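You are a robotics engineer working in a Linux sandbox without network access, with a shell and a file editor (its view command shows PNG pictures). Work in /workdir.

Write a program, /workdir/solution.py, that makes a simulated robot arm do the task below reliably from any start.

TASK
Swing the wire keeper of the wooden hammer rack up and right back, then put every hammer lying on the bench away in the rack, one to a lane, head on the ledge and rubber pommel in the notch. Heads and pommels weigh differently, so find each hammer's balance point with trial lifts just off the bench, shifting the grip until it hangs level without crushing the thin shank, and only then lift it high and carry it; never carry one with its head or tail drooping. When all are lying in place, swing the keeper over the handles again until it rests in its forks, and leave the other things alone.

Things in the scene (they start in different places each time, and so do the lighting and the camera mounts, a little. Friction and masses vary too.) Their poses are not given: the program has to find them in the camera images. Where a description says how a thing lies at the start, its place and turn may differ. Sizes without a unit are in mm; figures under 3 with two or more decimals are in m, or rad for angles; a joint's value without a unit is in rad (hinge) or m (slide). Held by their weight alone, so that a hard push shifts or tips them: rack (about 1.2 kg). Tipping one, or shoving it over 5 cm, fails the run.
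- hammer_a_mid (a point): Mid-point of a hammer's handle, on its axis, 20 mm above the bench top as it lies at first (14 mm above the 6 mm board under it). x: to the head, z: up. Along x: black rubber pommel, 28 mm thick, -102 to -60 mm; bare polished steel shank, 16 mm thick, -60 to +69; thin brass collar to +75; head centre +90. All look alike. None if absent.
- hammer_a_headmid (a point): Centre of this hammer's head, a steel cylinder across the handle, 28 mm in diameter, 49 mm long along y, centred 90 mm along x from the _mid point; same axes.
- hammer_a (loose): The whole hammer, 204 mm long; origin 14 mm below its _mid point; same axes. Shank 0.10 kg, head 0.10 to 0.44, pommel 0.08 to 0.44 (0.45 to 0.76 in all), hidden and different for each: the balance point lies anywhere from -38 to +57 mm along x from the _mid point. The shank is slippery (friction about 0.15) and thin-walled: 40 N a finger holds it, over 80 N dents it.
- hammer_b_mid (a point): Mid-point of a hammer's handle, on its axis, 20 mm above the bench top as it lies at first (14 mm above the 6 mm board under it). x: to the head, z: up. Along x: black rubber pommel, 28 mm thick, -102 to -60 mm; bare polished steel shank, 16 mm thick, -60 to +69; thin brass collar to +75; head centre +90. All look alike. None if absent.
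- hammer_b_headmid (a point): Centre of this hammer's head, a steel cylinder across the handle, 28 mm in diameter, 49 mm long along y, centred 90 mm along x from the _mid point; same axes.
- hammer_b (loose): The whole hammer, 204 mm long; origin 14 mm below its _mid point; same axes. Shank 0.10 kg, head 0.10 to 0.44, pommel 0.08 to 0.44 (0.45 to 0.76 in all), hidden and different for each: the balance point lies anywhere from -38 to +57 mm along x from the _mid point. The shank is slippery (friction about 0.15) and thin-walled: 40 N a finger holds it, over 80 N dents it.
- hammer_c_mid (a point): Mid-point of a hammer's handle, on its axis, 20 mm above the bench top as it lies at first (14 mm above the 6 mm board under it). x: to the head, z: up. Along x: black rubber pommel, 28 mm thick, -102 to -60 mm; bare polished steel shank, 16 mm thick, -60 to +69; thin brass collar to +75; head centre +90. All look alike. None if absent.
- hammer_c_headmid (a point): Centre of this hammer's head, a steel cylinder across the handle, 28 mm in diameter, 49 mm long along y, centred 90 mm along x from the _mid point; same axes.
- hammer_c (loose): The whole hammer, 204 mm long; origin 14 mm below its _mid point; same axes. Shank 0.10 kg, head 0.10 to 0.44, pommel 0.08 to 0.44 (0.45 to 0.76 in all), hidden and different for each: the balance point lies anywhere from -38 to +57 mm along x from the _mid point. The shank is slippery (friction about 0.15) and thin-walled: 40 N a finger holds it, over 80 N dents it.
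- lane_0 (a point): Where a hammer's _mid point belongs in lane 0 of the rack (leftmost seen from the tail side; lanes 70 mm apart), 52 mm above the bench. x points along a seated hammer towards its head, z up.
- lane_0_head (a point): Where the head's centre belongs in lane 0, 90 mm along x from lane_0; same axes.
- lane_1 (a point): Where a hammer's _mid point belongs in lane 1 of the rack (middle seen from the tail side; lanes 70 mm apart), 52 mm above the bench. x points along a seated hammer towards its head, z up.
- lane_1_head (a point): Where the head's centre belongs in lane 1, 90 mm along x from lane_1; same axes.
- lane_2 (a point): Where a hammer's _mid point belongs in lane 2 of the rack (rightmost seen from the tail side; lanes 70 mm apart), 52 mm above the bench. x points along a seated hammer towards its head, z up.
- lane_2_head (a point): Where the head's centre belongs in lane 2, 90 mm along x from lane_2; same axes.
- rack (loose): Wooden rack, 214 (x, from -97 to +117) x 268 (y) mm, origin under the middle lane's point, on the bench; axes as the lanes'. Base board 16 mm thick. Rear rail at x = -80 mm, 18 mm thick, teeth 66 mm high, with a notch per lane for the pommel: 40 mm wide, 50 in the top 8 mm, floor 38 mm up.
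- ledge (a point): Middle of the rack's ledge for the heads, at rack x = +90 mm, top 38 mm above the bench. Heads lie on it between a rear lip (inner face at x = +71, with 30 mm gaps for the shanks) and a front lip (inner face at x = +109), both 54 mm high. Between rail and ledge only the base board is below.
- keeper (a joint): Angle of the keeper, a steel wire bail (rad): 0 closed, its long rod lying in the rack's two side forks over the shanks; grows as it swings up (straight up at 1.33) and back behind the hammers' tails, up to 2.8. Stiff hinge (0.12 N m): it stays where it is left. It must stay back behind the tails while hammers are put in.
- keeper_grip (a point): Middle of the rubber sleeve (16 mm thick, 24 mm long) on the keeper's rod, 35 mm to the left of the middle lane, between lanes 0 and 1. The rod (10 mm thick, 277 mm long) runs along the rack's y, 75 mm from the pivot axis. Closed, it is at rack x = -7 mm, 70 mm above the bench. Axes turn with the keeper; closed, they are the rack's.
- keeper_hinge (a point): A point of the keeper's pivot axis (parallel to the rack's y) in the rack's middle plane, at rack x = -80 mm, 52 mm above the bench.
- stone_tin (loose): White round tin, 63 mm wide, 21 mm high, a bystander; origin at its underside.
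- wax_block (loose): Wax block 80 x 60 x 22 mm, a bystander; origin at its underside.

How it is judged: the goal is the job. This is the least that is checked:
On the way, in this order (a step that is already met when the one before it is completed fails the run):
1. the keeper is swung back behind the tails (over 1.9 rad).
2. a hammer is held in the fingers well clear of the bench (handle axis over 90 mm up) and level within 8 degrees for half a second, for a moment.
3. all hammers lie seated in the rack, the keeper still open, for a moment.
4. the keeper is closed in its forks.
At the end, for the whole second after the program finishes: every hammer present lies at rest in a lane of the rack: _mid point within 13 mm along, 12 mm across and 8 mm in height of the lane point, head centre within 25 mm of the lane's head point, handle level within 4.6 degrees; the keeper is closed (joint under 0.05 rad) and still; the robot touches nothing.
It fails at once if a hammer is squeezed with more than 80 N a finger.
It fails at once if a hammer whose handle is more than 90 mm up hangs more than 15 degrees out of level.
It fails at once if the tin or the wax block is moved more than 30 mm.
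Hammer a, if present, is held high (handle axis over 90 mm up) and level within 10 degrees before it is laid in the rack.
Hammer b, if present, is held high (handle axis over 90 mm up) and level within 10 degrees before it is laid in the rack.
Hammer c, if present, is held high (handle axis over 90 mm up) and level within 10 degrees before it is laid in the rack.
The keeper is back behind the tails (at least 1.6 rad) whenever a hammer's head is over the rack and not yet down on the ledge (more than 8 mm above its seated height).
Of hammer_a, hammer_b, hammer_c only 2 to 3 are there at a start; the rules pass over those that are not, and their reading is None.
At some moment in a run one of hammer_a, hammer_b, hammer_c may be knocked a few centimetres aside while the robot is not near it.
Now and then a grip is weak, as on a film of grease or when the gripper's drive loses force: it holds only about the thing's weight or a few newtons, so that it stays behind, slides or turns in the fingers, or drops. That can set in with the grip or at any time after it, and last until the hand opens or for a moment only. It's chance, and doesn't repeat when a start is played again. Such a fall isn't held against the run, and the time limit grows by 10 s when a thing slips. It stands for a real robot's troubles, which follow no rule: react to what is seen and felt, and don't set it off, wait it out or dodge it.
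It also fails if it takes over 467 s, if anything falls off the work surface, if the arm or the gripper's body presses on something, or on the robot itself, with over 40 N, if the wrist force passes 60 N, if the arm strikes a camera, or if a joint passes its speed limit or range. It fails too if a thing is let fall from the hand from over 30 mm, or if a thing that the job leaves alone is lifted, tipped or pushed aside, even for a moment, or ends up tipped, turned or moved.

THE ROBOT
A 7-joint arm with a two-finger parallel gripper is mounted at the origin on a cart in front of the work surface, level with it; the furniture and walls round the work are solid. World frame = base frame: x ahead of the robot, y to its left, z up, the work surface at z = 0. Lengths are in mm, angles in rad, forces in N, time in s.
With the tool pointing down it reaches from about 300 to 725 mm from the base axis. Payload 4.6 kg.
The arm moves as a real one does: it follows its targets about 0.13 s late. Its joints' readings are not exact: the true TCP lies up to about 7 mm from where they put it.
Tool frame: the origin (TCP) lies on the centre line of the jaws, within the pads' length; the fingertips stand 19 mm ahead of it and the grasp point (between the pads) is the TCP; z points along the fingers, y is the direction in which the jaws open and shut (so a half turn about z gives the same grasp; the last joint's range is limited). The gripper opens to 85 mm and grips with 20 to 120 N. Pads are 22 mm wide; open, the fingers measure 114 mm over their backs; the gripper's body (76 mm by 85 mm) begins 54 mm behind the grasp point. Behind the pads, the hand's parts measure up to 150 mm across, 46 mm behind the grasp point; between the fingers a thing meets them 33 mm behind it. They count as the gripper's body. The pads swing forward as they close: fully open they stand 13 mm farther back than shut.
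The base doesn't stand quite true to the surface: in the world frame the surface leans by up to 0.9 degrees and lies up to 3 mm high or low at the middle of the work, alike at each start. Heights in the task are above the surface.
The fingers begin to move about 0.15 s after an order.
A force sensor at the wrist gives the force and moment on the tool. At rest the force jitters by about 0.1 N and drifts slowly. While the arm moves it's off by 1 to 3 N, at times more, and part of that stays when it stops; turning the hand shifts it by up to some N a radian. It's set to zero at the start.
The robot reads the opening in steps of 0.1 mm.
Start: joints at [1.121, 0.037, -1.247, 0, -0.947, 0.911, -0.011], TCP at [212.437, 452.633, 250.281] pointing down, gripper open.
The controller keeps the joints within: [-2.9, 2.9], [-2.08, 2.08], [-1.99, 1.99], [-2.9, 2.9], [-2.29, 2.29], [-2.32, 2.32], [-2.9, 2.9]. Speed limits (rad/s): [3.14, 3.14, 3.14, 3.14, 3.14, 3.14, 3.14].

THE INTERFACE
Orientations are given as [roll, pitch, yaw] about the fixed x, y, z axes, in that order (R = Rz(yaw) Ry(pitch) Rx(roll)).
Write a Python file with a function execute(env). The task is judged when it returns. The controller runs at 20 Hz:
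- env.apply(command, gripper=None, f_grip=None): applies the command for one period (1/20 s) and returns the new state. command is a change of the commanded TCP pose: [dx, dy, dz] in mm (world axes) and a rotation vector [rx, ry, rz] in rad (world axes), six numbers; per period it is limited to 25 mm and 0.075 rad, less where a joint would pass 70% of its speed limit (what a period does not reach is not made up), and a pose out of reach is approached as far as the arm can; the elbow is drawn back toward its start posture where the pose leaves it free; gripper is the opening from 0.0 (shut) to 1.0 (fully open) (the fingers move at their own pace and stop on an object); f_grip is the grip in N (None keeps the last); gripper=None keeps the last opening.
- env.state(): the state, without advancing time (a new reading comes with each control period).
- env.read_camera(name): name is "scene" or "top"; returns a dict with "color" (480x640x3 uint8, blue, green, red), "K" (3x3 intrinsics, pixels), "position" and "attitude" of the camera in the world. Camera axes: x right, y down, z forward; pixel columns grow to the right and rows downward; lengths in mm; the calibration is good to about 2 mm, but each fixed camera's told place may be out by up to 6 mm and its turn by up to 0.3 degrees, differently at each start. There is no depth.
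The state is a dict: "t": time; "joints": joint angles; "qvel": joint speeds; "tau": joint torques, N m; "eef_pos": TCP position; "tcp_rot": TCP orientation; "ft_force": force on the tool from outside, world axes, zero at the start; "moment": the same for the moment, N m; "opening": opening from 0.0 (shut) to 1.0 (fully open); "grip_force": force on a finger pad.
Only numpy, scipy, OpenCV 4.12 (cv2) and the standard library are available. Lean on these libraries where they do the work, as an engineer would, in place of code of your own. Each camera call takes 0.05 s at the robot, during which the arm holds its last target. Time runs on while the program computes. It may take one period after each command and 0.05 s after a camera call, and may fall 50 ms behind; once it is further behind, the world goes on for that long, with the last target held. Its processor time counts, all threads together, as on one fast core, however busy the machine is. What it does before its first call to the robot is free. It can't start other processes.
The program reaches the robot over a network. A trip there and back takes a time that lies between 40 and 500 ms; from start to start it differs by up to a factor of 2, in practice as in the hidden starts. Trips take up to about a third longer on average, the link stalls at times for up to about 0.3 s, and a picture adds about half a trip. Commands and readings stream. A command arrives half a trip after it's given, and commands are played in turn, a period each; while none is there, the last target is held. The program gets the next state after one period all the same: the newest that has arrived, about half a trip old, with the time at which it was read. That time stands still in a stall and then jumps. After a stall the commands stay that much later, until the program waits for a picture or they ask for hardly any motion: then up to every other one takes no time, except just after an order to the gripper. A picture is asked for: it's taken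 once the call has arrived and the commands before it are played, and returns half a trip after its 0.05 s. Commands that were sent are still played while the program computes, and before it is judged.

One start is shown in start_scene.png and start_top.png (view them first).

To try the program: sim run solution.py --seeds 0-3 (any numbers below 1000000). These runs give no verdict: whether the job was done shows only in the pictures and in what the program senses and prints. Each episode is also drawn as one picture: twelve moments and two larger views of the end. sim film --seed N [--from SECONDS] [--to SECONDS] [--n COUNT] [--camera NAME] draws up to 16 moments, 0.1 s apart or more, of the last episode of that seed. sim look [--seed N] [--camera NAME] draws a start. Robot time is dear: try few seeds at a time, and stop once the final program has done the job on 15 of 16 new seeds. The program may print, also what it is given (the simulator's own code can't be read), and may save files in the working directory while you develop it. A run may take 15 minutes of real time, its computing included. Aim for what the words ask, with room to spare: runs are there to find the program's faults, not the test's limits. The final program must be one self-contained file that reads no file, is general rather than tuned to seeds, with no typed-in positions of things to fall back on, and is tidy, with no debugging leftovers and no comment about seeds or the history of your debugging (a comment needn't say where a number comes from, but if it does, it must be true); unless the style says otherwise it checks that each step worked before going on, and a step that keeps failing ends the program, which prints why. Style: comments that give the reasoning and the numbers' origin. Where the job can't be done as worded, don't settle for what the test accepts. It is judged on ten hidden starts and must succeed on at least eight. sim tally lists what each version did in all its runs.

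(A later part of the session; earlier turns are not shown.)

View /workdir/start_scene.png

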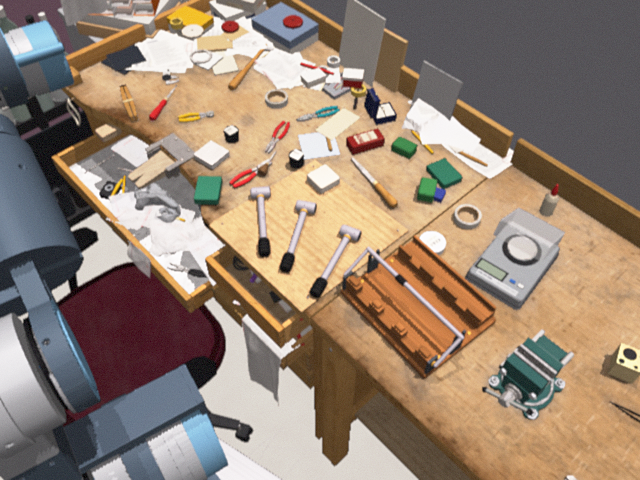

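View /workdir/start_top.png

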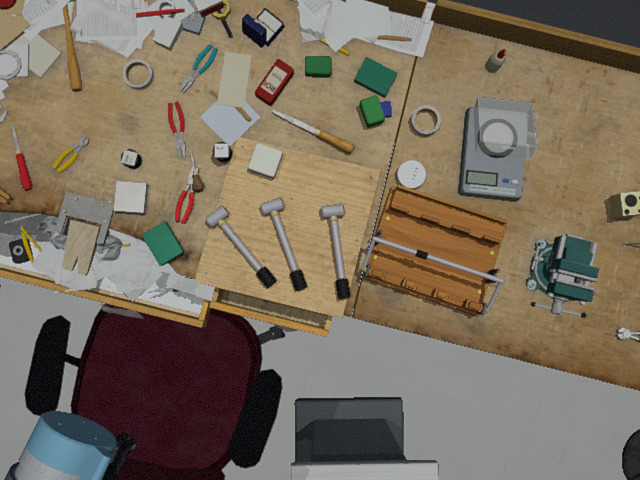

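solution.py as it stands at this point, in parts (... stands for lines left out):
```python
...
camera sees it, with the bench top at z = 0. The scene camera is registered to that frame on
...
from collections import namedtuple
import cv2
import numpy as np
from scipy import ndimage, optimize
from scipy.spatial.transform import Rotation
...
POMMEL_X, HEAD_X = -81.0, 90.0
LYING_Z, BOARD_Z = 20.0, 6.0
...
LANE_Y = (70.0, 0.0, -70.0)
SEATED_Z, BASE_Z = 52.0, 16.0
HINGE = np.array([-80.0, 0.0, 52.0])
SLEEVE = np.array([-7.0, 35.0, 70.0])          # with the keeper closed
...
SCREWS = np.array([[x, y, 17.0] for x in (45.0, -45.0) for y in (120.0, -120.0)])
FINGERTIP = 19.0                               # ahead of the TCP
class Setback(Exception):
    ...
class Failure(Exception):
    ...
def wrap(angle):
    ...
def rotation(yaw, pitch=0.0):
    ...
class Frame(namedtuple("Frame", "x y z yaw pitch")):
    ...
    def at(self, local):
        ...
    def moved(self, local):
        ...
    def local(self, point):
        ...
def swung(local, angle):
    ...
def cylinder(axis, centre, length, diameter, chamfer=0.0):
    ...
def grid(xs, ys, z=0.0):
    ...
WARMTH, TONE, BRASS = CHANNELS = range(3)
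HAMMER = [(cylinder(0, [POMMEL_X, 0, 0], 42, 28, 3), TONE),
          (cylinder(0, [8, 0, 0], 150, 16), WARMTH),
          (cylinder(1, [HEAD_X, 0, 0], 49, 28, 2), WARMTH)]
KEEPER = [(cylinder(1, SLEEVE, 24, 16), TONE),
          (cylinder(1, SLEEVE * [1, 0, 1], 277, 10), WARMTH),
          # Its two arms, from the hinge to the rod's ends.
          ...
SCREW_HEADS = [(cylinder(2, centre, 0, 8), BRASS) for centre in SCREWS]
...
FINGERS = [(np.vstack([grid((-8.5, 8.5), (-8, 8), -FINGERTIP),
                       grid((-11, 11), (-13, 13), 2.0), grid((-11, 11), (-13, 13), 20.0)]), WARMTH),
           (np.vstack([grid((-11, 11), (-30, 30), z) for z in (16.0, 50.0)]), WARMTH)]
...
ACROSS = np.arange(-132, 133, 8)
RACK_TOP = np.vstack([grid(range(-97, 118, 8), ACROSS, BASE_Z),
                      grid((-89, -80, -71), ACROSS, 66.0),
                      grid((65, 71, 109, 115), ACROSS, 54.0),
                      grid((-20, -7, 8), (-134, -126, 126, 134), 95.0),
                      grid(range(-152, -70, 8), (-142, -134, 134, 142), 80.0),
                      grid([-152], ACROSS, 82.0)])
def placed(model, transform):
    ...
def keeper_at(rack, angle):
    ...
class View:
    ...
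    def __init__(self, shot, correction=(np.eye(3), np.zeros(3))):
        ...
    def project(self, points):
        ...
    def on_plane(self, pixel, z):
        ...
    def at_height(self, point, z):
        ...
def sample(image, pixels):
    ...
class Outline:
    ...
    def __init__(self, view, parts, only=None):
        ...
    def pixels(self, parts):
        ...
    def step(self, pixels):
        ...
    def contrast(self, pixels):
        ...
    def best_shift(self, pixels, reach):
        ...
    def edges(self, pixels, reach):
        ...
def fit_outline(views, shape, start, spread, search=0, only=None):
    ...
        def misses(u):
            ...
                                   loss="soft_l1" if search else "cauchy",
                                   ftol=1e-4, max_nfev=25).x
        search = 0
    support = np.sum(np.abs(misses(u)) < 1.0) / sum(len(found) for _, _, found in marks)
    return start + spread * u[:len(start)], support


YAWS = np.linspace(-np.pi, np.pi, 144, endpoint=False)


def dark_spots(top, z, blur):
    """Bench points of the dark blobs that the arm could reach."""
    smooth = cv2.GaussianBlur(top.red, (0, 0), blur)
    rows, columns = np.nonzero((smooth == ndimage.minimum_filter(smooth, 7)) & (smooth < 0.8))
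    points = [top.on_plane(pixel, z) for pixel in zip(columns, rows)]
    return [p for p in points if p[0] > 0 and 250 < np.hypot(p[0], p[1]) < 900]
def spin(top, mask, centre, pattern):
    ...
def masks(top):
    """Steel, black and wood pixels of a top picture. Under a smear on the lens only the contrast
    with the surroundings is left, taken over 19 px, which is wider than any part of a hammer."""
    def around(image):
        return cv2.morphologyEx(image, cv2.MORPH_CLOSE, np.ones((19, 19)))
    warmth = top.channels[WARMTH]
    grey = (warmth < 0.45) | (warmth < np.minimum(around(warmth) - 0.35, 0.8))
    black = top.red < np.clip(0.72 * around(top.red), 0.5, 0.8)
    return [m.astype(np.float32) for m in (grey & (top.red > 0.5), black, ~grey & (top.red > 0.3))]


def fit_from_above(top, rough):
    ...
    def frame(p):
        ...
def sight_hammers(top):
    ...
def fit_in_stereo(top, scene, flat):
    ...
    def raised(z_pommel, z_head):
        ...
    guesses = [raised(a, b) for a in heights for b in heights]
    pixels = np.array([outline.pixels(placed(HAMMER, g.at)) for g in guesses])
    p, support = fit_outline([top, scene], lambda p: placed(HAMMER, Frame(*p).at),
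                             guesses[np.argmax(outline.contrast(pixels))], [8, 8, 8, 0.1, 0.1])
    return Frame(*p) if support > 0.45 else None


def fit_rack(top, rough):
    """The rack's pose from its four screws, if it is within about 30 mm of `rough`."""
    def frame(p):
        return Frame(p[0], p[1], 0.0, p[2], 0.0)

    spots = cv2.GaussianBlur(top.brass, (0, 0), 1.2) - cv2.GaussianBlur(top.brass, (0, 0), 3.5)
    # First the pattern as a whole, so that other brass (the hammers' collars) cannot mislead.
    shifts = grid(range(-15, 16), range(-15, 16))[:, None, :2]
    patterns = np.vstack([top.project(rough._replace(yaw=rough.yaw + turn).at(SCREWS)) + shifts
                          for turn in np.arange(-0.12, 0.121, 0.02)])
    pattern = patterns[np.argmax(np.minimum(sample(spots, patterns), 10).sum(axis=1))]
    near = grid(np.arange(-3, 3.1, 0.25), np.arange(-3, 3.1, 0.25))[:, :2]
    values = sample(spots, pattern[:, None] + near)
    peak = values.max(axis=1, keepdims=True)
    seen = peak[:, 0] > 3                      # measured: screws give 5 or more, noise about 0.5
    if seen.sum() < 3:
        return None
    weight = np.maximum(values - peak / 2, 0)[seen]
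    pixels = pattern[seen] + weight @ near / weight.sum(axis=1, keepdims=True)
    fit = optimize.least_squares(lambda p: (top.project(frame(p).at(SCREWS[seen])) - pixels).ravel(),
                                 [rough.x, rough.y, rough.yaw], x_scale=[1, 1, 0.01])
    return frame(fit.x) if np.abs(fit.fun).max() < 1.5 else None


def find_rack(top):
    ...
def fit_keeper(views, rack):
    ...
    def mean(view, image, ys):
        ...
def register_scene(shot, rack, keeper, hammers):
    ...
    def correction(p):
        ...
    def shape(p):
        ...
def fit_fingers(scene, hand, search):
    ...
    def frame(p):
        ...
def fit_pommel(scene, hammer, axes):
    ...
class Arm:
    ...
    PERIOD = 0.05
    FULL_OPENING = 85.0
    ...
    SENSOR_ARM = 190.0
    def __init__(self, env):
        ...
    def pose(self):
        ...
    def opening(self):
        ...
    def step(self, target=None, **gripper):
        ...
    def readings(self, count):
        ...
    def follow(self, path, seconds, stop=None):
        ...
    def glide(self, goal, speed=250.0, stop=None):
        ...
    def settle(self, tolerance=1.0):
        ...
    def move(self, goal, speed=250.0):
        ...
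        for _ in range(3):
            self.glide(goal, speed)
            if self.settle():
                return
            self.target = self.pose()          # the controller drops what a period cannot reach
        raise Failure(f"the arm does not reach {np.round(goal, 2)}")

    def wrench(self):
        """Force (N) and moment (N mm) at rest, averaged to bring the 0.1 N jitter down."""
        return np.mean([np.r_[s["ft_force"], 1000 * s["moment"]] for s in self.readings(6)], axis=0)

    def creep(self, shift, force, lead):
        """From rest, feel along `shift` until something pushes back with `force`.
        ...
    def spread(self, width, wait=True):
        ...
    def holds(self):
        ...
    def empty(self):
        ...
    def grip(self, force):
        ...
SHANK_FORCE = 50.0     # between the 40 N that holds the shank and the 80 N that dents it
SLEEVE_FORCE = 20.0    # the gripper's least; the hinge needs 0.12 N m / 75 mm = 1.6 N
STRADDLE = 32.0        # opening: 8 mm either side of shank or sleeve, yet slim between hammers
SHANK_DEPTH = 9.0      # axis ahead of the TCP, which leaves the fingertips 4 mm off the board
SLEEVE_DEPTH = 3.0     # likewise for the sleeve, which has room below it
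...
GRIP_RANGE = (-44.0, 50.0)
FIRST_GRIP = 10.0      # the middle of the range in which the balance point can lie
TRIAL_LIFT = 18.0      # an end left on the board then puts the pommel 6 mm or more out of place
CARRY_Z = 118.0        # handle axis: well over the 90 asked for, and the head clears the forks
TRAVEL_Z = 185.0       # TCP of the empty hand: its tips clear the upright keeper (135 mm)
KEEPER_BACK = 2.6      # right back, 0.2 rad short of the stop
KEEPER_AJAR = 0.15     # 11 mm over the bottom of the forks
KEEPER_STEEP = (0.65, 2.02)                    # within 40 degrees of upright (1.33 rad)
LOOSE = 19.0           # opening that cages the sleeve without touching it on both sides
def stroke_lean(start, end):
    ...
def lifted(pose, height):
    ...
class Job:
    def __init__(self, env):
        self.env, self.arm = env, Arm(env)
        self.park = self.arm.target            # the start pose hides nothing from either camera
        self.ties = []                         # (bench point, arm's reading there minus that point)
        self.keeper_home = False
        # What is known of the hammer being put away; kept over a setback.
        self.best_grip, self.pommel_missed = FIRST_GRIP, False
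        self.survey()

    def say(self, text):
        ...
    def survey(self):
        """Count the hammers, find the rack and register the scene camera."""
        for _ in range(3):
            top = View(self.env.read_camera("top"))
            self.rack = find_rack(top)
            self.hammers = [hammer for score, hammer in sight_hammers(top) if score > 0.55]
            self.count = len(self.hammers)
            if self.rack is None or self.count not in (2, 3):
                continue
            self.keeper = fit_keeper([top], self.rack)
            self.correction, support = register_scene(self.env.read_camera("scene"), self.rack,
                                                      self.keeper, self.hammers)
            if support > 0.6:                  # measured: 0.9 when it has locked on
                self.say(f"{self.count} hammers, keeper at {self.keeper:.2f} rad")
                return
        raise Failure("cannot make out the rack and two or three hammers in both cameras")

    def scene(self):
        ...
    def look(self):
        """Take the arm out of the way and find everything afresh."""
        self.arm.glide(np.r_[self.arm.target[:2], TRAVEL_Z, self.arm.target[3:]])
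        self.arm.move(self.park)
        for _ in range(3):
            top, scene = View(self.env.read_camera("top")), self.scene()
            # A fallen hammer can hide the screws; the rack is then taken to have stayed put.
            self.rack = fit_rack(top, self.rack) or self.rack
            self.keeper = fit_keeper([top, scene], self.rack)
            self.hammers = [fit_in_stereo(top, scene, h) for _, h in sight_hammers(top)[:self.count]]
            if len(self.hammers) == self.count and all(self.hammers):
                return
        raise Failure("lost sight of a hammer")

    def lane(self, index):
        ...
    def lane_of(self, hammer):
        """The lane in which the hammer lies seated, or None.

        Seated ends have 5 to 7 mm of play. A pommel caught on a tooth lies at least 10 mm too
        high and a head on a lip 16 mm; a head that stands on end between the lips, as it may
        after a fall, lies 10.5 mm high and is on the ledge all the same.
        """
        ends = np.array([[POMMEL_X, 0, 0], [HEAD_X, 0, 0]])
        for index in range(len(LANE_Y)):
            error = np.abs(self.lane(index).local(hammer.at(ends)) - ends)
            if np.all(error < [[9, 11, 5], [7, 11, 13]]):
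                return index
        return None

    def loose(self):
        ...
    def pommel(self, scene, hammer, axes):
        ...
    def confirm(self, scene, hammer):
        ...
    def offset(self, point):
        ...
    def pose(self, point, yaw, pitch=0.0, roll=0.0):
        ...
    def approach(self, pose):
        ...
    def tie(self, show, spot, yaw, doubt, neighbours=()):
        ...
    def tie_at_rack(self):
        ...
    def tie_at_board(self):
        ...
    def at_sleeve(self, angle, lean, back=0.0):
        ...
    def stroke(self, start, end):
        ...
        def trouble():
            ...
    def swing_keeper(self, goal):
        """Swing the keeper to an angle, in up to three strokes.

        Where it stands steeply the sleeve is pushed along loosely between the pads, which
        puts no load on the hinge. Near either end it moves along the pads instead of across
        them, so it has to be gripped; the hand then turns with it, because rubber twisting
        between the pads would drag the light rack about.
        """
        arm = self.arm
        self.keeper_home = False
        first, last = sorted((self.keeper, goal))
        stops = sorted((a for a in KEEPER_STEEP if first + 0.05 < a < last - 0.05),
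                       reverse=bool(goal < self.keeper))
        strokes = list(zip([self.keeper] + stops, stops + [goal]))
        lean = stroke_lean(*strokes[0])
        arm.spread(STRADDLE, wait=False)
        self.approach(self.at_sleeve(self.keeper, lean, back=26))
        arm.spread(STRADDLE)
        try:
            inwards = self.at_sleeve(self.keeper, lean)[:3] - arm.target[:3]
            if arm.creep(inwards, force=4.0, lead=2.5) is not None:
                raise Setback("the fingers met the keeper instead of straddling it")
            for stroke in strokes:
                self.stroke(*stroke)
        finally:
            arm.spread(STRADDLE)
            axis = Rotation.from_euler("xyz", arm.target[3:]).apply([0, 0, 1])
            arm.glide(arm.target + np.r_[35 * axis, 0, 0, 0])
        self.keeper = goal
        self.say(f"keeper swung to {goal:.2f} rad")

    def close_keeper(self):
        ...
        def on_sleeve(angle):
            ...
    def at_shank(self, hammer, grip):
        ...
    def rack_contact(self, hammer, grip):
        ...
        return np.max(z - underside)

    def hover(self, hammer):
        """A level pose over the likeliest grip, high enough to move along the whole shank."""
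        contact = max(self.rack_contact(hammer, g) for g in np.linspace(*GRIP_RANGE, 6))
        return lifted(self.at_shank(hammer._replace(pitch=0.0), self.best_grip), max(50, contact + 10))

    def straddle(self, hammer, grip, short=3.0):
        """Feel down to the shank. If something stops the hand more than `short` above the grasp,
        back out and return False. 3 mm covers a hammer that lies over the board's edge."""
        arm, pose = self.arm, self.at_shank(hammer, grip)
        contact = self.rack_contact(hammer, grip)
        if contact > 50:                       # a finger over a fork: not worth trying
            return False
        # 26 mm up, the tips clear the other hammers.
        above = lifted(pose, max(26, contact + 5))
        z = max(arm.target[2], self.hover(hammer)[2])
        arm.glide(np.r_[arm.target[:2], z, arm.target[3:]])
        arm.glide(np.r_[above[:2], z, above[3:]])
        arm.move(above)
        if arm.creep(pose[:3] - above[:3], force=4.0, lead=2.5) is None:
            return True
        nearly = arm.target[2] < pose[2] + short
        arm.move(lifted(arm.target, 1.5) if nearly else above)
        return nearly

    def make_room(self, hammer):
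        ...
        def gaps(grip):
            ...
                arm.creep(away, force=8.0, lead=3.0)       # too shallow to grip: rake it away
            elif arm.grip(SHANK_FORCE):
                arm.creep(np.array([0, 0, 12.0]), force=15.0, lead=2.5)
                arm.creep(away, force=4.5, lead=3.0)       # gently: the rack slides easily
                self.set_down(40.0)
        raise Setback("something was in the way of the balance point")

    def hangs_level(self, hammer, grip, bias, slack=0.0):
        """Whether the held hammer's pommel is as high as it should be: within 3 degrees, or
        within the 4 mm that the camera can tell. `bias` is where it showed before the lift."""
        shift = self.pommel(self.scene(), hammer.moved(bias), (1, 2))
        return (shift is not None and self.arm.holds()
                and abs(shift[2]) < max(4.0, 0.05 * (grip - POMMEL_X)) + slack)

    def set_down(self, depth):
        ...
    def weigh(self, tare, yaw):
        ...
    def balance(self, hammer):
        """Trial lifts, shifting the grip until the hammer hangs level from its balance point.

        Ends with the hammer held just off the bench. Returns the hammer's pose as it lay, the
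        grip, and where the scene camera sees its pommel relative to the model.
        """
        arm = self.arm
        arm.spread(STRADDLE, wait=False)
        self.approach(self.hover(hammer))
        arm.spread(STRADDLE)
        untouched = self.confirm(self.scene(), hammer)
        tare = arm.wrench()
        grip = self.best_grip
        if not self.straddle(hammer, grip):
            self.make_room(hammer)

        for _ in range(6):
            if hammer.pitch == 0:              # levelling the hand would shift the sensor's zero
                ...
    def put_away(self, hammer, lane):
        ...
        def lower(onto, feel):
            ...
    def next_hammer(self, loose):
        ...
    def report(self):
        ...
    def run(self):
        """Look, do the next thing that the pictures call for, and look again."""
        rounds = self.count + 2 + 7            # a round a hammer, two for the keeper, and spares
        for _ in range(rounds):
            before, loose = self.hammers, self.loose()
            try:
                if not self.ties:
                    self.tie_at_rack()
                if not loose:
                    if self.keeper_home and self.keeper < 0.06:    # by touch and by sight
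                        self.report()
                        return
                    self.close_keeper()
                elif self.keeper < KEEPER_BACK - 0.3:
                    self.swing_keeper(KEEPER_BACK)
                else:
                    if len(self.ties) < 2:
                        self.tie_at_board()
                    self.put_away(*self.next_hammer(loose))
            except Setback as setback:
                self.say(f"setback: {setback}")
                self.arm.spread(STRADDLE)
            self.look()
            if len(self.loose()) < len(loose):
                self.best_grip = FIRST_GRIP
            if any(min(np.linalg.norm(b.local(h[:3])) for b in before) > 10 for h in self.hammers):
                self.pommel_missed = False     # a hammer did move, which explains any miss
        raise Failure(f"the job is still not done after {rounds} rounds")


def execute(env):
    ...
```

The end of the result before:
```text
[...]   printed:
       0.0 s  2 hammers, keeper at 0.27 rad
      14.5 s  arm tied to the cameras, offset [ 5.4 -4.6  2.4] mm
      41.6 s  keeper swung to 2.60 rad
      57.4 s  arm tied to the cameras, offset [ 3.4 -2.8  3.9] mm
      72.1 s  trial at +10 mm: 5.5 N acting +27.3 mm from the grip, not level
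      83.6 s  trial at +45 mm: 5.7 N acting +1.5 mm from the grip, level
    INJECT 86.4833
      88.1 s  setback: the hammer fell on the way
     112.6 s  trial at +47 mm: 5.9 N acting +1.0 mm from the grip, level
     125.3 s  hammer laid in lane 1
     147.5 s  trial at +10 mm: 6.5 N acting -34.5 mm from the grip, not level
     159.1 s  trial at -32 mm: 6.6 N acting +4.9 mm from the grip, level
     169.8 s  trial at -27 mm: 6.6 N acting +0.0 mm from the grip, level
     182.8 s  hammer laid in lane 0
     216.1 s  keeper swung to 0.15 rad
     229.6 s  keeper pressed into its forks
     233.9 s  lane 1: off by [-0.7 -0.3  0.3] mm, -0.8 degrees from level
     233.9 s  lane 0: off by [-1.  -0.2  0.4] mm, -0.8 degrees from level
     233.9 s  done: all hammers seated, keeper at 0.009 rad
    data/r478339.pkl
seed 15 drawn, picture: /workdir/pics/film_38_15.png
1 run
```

```bash
cd /workdir; python3 - <<'E'
def sub(s,a,b):
    assert s.count(a)==1,a
    return s.replace(a,b)
s=open('solution.py').read()
s=sub(s,'''            self.hammers = [fit_in_stereo(top, scene, h) for _, h in sight_hammers(top)[:self.count]]
            if len(self.hammers) == self.count and all(self.hammers):
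''','''            # A hammer once counted is sought even if it now shows poorly, as after a fall.
            self.hammers = []
            for score, flat in sight_hammers(top)[:5]:
                if len(self.hammers) < (3 if score > SURE_SIGHTING else self.count):
                    hammer = fit_in_stereo(top, scene, flat)
                    self.hammers += [hammer] if hammer else []
            if len(self.hammers) >= self.count:
                self.count = len(self.hammers)
''')
s=sub(s,"if score > 0.55]","if score > SURE_SIGHTING]")
s=sub(s,'''YAWS = np.linspace(-np.pi, np.pi, 144, endpoint=False)
''','''YAWS = np.linspace(-np.pi, np.pi, 144, endpoint=False)
SURE_SIGHTING = 0.55   # midway between the scores of hammers and of clutter; see sight_hammers
''')
s=sub(s,"which is wider than any part of a hammer","which is wider than pommel or head are thick")
open('solution.py','w').write(s)
E
sim run solution.py --seeds 200-203 | tee v1.txt
```

```text
seed 200: ran (200.24 s, 1.67 s of it while the program computed)
  peaks (forces smoothed over 0.04 s; joint_speed as a share of its limit): {'wrist_N': 29.14, 'joint_speed': 0.45}
  printed:
       0.0 s  2 hammers, keeper at 0.23 rad
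      15.8 s  arm tied to the cameras, offset [6.9 3.8 2.1] mm
      43.4 s  keeper swung to 2.60 rad
      59.2 s  arm tied to the cameras, offset [5.5 5.3 3.8] mm
      74.3 s  trial at +10 mm: 5.8 N acting +26.3 mm from the grip, not level
      85.6 s  trial at +44 mm: 5.7 N acting -2.1 mm from the grip, level
      98.8 s  hammer laid in lane 1
     121.2 s  trial at +10 mm: 7.2 N acting +8.3 mm from the grip, level
     132.3 s  trial at +18 mm: 7.1 N acting +0.3 mm from the grip, level
     146.0 s  hammer laid in lane 0
     179.5 s  keeper swung to 0.15 rad
     193.1 s  keeper pressed into its forks
     197.3 s  lane 1: off by [-0.1 -0.7  0.9] mm, -0.7 degrees from level
     197.3 s  lane 0: off by [-0.2 -0.8  1.1] mm, -0.7 degrees from level
     197.3 s  done: all hammers seated, keeper at 0.022 rad
seed 201: ran (317.37 s, 2.25 s of it while the program computed)
  peaks (forces smoothed over 0.04 s; joint_speed as a share of its limit): {'wrist_N': 29.68, 'joint_speed': 0.42}
  printed:
       0.0 s  3 hammers, keeper at 0.12 rad
      17.1 s  arm tied to the cameras, offset [ 3.2 -5.7  1.6] mm
      48.0 s  keeper swung to 2.60 rad
      67.1 s  arm tied to the cameras, offset [ 2.1 -2.4  4.5] mm
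      84.8 s  trial at +10 mm: 5.5 N acting +32.9 mm from the grip, not level
      98.3 s  trial at +51 mm: 5.7 N acting -2.4 mm from the grip, level
     114.2 s  hammer laid in lane 2
     139.3 s  trial at +10 mm: 6.1 N acting -24.1 mm from the grip, not level
     162.7 s  trial at -22 mm: 6.4 N acting -11.2 mm from the grip, level
     187.0 s  trial at -35 mm: 6.8 N acting +1.2 mm from the grip, level
     200.8 s  hammer laid in lane 1
     225.6 s  trial at +10 mm: 5.3 N acting +25.0 mm from the grip, level
     238.7 s  trial at +35 mm: 5.2 N acting +0.8 mm from the grip, level
     255.1 s  hammer laid in lane 0
     294.3 s  keeper swung to 0.15 rad
     309.7 s  keeper pressed into its forks
     313.9 s  lane 2: off by [-0.  -1.   0.4] mm, -1.0 degrees from level
     313.9 s  lane 0: off by [-1.3 -1.4  1.6] mm, -0.9 degrees from level
     313.9 s  lane 1: off by [ 0.5 -0.3  6.2] mm, -4.0 degrees from level
     313.9 s  done: all hammers seated, keeper at 0.026 rad
seed 202: ran (270.08 s, 2.51 s of it while the program computed)
  peaks (forces smoothed over 0.04 s; joint_speed as a share of its limit): {'wrist_N': 31.89, 'joint_speed': 0.42}
  printed:
       0.0 s  3 hammers, keeper at 0.18 rad
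      14.0 s  arm tied to the cameras, offset [0.4 1.3 1.8] mm
      40.2 s  keeper swung to 2.60 rad
      57.3 s  arm tied to the cameras, offset [-1.8  2.6  4.6] mm
      71.5 s  trial at +10 mm: 6.6 N acting +23.6 mm from the grip, not level
      82.1 s  trial at +40 mm: 6.4 N acting -4.1 mm from the grip, level
      92.2 s  trial at +36 mm: 6.4 N acting -0.4 mm from the grip, level
     105.5 s  hammer laid in lane 2
     127.0 s  setback: the hammer slipped out in a trial lift
     147.8 s  trial at +10 mm: 6.3 N acting -31.9 mm from the grip, not level
     158.5 s  trial at -29 mm: 6.3 N acting +4.3 mm from the grip, level
     168.7 s  trial at -25 mm: 6.3 N acting +0.2 mm from the grip, level
     181.7 s  hammer laid in lane 1
     202.6 s  trial at +10 mm: 6.3 N acting -0.6 mm from the grip, level
     215.8 s  hammer laid in lane 0
     250.1 s  keeper swung to 0.15 rad
     263.1 s  keeper pressed into its forks
     267.2 s  lane 1: off by [-0.1  0.1  0.2] mm, -0.9 degrees from level
     267.2 s  lane 0: off by [ 0.4 -0.5  0.2] mm, -1.1 degrees from level
     267.2 s  lane 2: off by [ 1.6 -0.3 -0.2] mm, -0.9 degrees from level
     267.2 s  done: all hammers seated, keeper at 0.025 rad
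seed 203: ran (324.76 s, 2.84 s of it while the program computed)
  peaks (forces smoothed over 0.04 s; joint_speed as a share of its limit): {'wrist_N': 31.61, 'joint_speed': 0.41}
  printed:
       0.0 s  3 hammers, keeper at 0.32 rad
      17.5 s  arm tied to the cameras, offset [ 4.8 -9.8  1.5] mm
      46.9 s  keeper swung to 2.60 rad
      66.2 s  arm tied to the cameras, offset [ 3.5 -7.1  3.9] mm
      83.6 s  trial at +11 mm: 6.5 N acting +22.7 mm from the grip, not level
      96.6 s  trial at +41 mm: 6.3 N acting -1.9 mm from the grip, level
     112.4 s  hammer laid in lane 2
     137.1 s  trial at +10 mm: 6.2 N acting -24.0 mm from the grip, not level
     150.1 s  setback: the hammer slipped out in a trial lift
     174.8 s  trial at -20 mm: 6.5 N acting -7.2 mm from the grip, level
     187.3 s  trial at -27 mm: 6.6 N acting +0.3 mm from the grip, level
     202.4 s  hammer laid in lane 1
     226.8 s  trial at +10 mm: 6.3 N acting +10.9 mm from the grip, level
     247.3 s  trial at +21 mm: 6.4 N acting -0.2 mm from the grip, level
     263.1 s  hammer laid in lane 0
     302.2 s  keeper swung to 0.15 rad
     317.2 s  keeper pressed into its forks
     321.4 s  lane 2: off by [ 1.6 -0.4 -0.4] mm, -0.6 degrees from level
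     321.4 s  lane 0: off by [ 0.9 -0.8  0.8] mm, -0.2 degrees from level
     321.4 s  lane 1: off by [ 1.  -0.1  0.3] mm, -0.6 degrees from level
     321.4 s  done: all hammers seated, keeper at 0.010 rad
seed 200 drawn, picture: /workdir/pics/film_42_200.png
seed 201 drawn, picture: /workdir/pics/film_42_201.png
seed 202 drawn, picture: /workdir/pics/film_42_202.png
seed 203 drawn, picture: /workdir/pics/film_42_203.png
4 run
```

```bash
cd /workdir; sim film --seed 201 --from 130 --to 208 --n 16; sim film --seed 201 --from 118 --to 208 --n 2 --camera top
```

View /workdir/pics/film_42_201.png

```text
picture: /workdir/pics/part_1_201.png
picture: /workdir/pics/part_2_201.png
```

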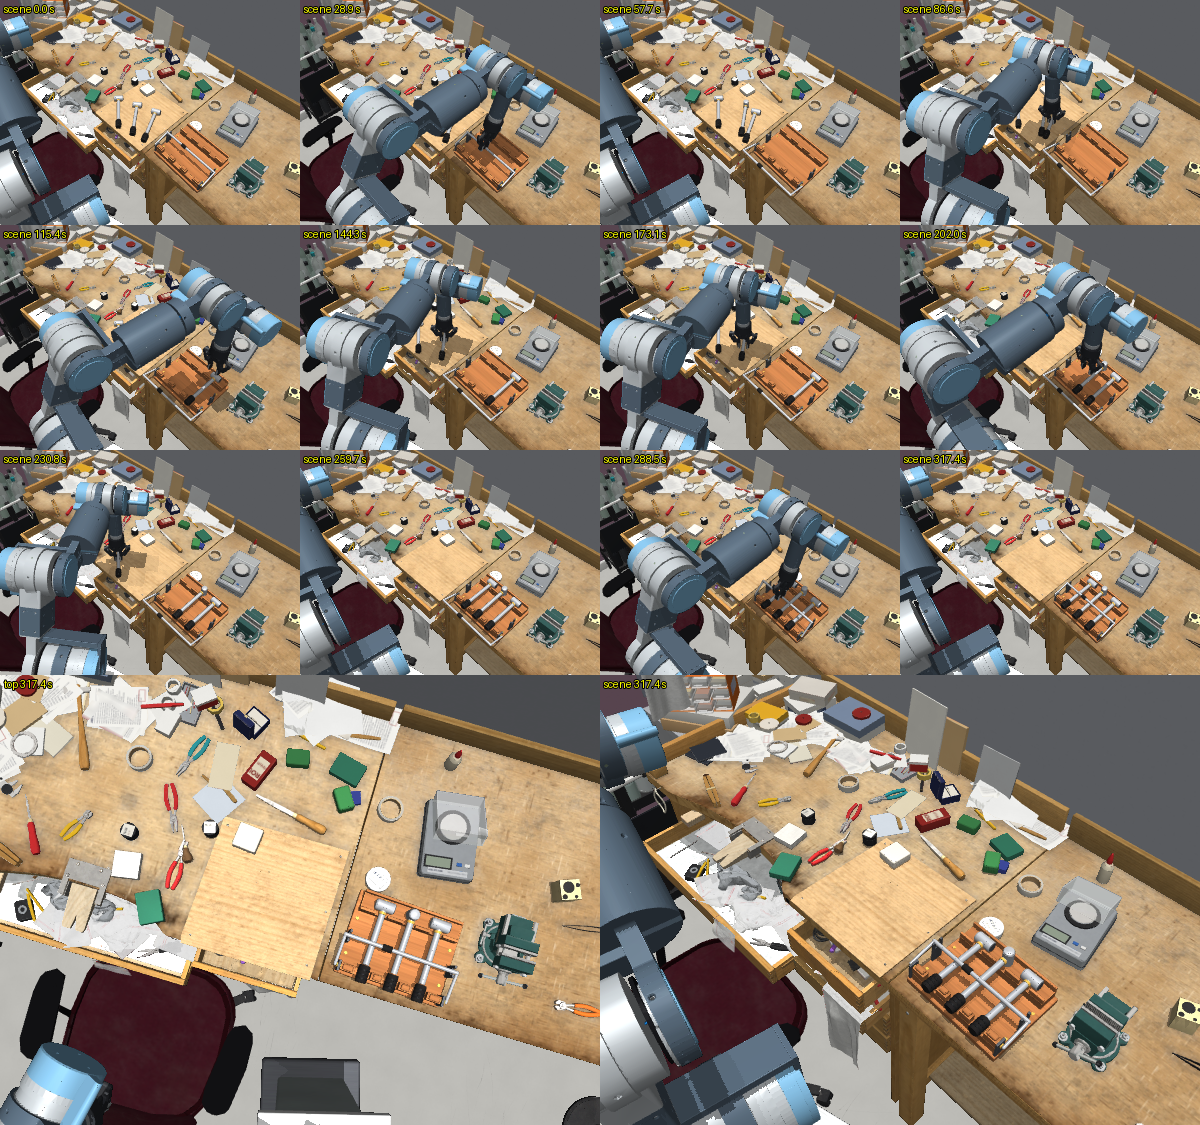

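```bash
cd /workdir; python3 - <<'E'
def sub(s,a,b):
    assert s.count(a)==1,a
    return s.replace(a,b)
s=open('solution.py').read()
s=sub(s,'''def fit_rack(top, rough):''','''def head_on_end(top, hammer):
    """Whether the hammer has rolled onto a face of its head, as it can when knocked. The head
    is then 10.5 mm high (0.06 rad), and from above there is wood where its ends should be."""
    ends = top.project(hammer.at(grid([HEAD_X], (-21, 21))))
    return hammer.pitch < -0.03 and sample(top.channels[WARMTH], ends).mean() > 0.5


def fit_rack(top, rough):''')
s=sub(s,'''                self.count = len(self.hammers)
                return
''','''                self.count = len(self.hammers)
                self.upended = [h for h in self.hammers if head_on_end(top, h)]
                return
''')
s=sub(s,'''        self.keeper_home = False
        # What''','''        self.keeper_home = False
        self.upended = []
        # What''')
s=sub(s,'''            axis = Rotation.from_euler("xyz", arm.target[3:]).apply([0, 0, 1])
            arm.glide(arm.target + np.r_[35 * axis, 0, 0, 0])
''','''            arm.back_off(35.0)
''')
s=sub(s,'''    def wrench(self):''','''    def back_off(self, distance):
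        """Withdraw along the fingers, so that a leaning hand hooks nothing."""
        axis = Rotation.from_euler("xyz", self.target[3:]).apply([0, 0, 1])
        self.glide(self.target + np.r_[distance * axis, 0, 0, 0])

    def wrench(self):''')
s=sub(s,'''        arm.spread(STRADDLE, wait=False)
        self.approach(self.hover(hammer))
        arm.spread(STRADDLE)
        untouched = self.confirm(self.scene(), hammer)
        tare = arm.wrench()
''','''        untouched = self.come_over(hammer)
        tare = arm.wrench()
''')
s=sub(s,'''    def straddle(self''','''    def come_over(self, hammer):
        """Bring the open hand over a hammer and confirm that it is still there."""
        self.arm.spread(STRADDLE, wait=False)
        self.approach(self.hover(hammer))
        self.arm.spread(STRADDLE)
        return self.confirm(self.scene(), hammer)

    def straddle(self''')
s=sub(s,'''    def hangs_level(self''','''    def lay_flat(self, hammer):
        """Roll a hammer whose head stands on end until the head topples onto its side.

        A 28 x 49 mm cylinder topples beyond 0.52 rad. The hand leans away from the rack.
        """
        arm = self.arm
        self.come_over(hammer)
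        if not (self.straddle(hammer, FIRST_GRIP) and arm.grip(SHANK_FORCE)):
            raise Setback("cannot grip the hammer that stands on its head")
        roll = 0.68 * np.sign(hammer.local(self.rack[:3])[1])
        arm.move(lifted(arm.target, 10), speed=35)     # the head's rim needs 4 mm to pass
        arm.move(arm.target + [0, 0, 0, roll, 0, 0])
        self.set_down(16.0)
        arm.back_off(35.0)
        self.say("hammer rolled off the face of its head")

    def hangs_level(self''')
s=sub(s,'''                    self.put_away(*self.next_hammer(loose))
''','''                    hammer, lane = self.next_hammer(loose)
                    # On or against the rack there is no room for the hand to lean.
                    if hammer in self.upended and self.rack_contact(hammer, FIRST_GRIP) < -10:
                        self.lay_flat(hammer)
                    else:
                        self.put_away(hammer, lane)
''')
s=sub(s,"as it may\n        after a fall,","as it may\n        after a fall onto the rack,")
s=sub(s,'''after a fall onto the rack, lies 10.5 mm high and is on the ledge all the same.''','''after a fall onto the rack, lies 10.5 mm high and is on the ledge all the same.''')
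open('solution.py','w').write(s)
E
sim run solution.py --seeds 201
```

```text
seed 201: ran (342.16 s, 2.02 s of it while the program computed)
  peaks (forces smoothed over 0.04 s; joint_speed as a share of its limit): {'wrist_N': 32.32, 'joint_speed': 0.42}
  printed:
       0.0 s  3 hammers, keeper at 0.12 rad
      17.1 s  arm tied to the cameras, offset [ 3.2 -5.8  1.6] mm
      48.0 s  keeper swung to 2.60 rad
      67.3 s  arm tied to the cameras, offset [ 2.8 -2.   4.4] mm
      84.7 s  trial at +10 mm: 5.1 N acting +18.2 mm from the grip, not level
      98.0 s  trial at +37 mm: 5.6 N acting +11.8 mm from the grip, level
     111.2 s  trial at +49 mm: 5.7 N acting +0.1 mm from the grip, level
     126.7 s  hammer laid in lane 2
     156.8 s  hammer rolled off the face of its head
     181.2 s  trial at +10 mm: 6.2 N acting -21.4 mm from the grip, not level
     194.5 s  trial at -19 mm: 6.5 N acting -14.9 mm from the grip, level
     207.5 s  trial at -34 mm: 6.6 N acting -0.4 mm from the grip, level
     223.0 s  hammer laid in lane 1
     247.6 s  trial at +10 mm: 5.4 N acting +23.2 mm from the grip, level
     264.1 s  trial at +37 mm: 5.5 N acting -1.8 mm from the grip, level
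     280.2 s  hammer laid in lane 0
     319.2 s  keeper swung to 0.15 rad
     334.4 s  keeper pressed into its forks
     338.7 s  lane 2: off by [-0.3 -1.2  0.4] mm, -1.1 degrees from level
     338.7 s  lane 1: off by [-1.1 -0.5  1.1] mm, -1.0 degrees from level
     338.7 s  lane 0: off by [-2.  -1.3  1.8] mm, -0.9 degrees from level
     338.7 s  done: all hammers seated, keeper at 0.026 rad
seed 201 drawn, picture: /workdir/pics/film_43_201.png
1 run
```

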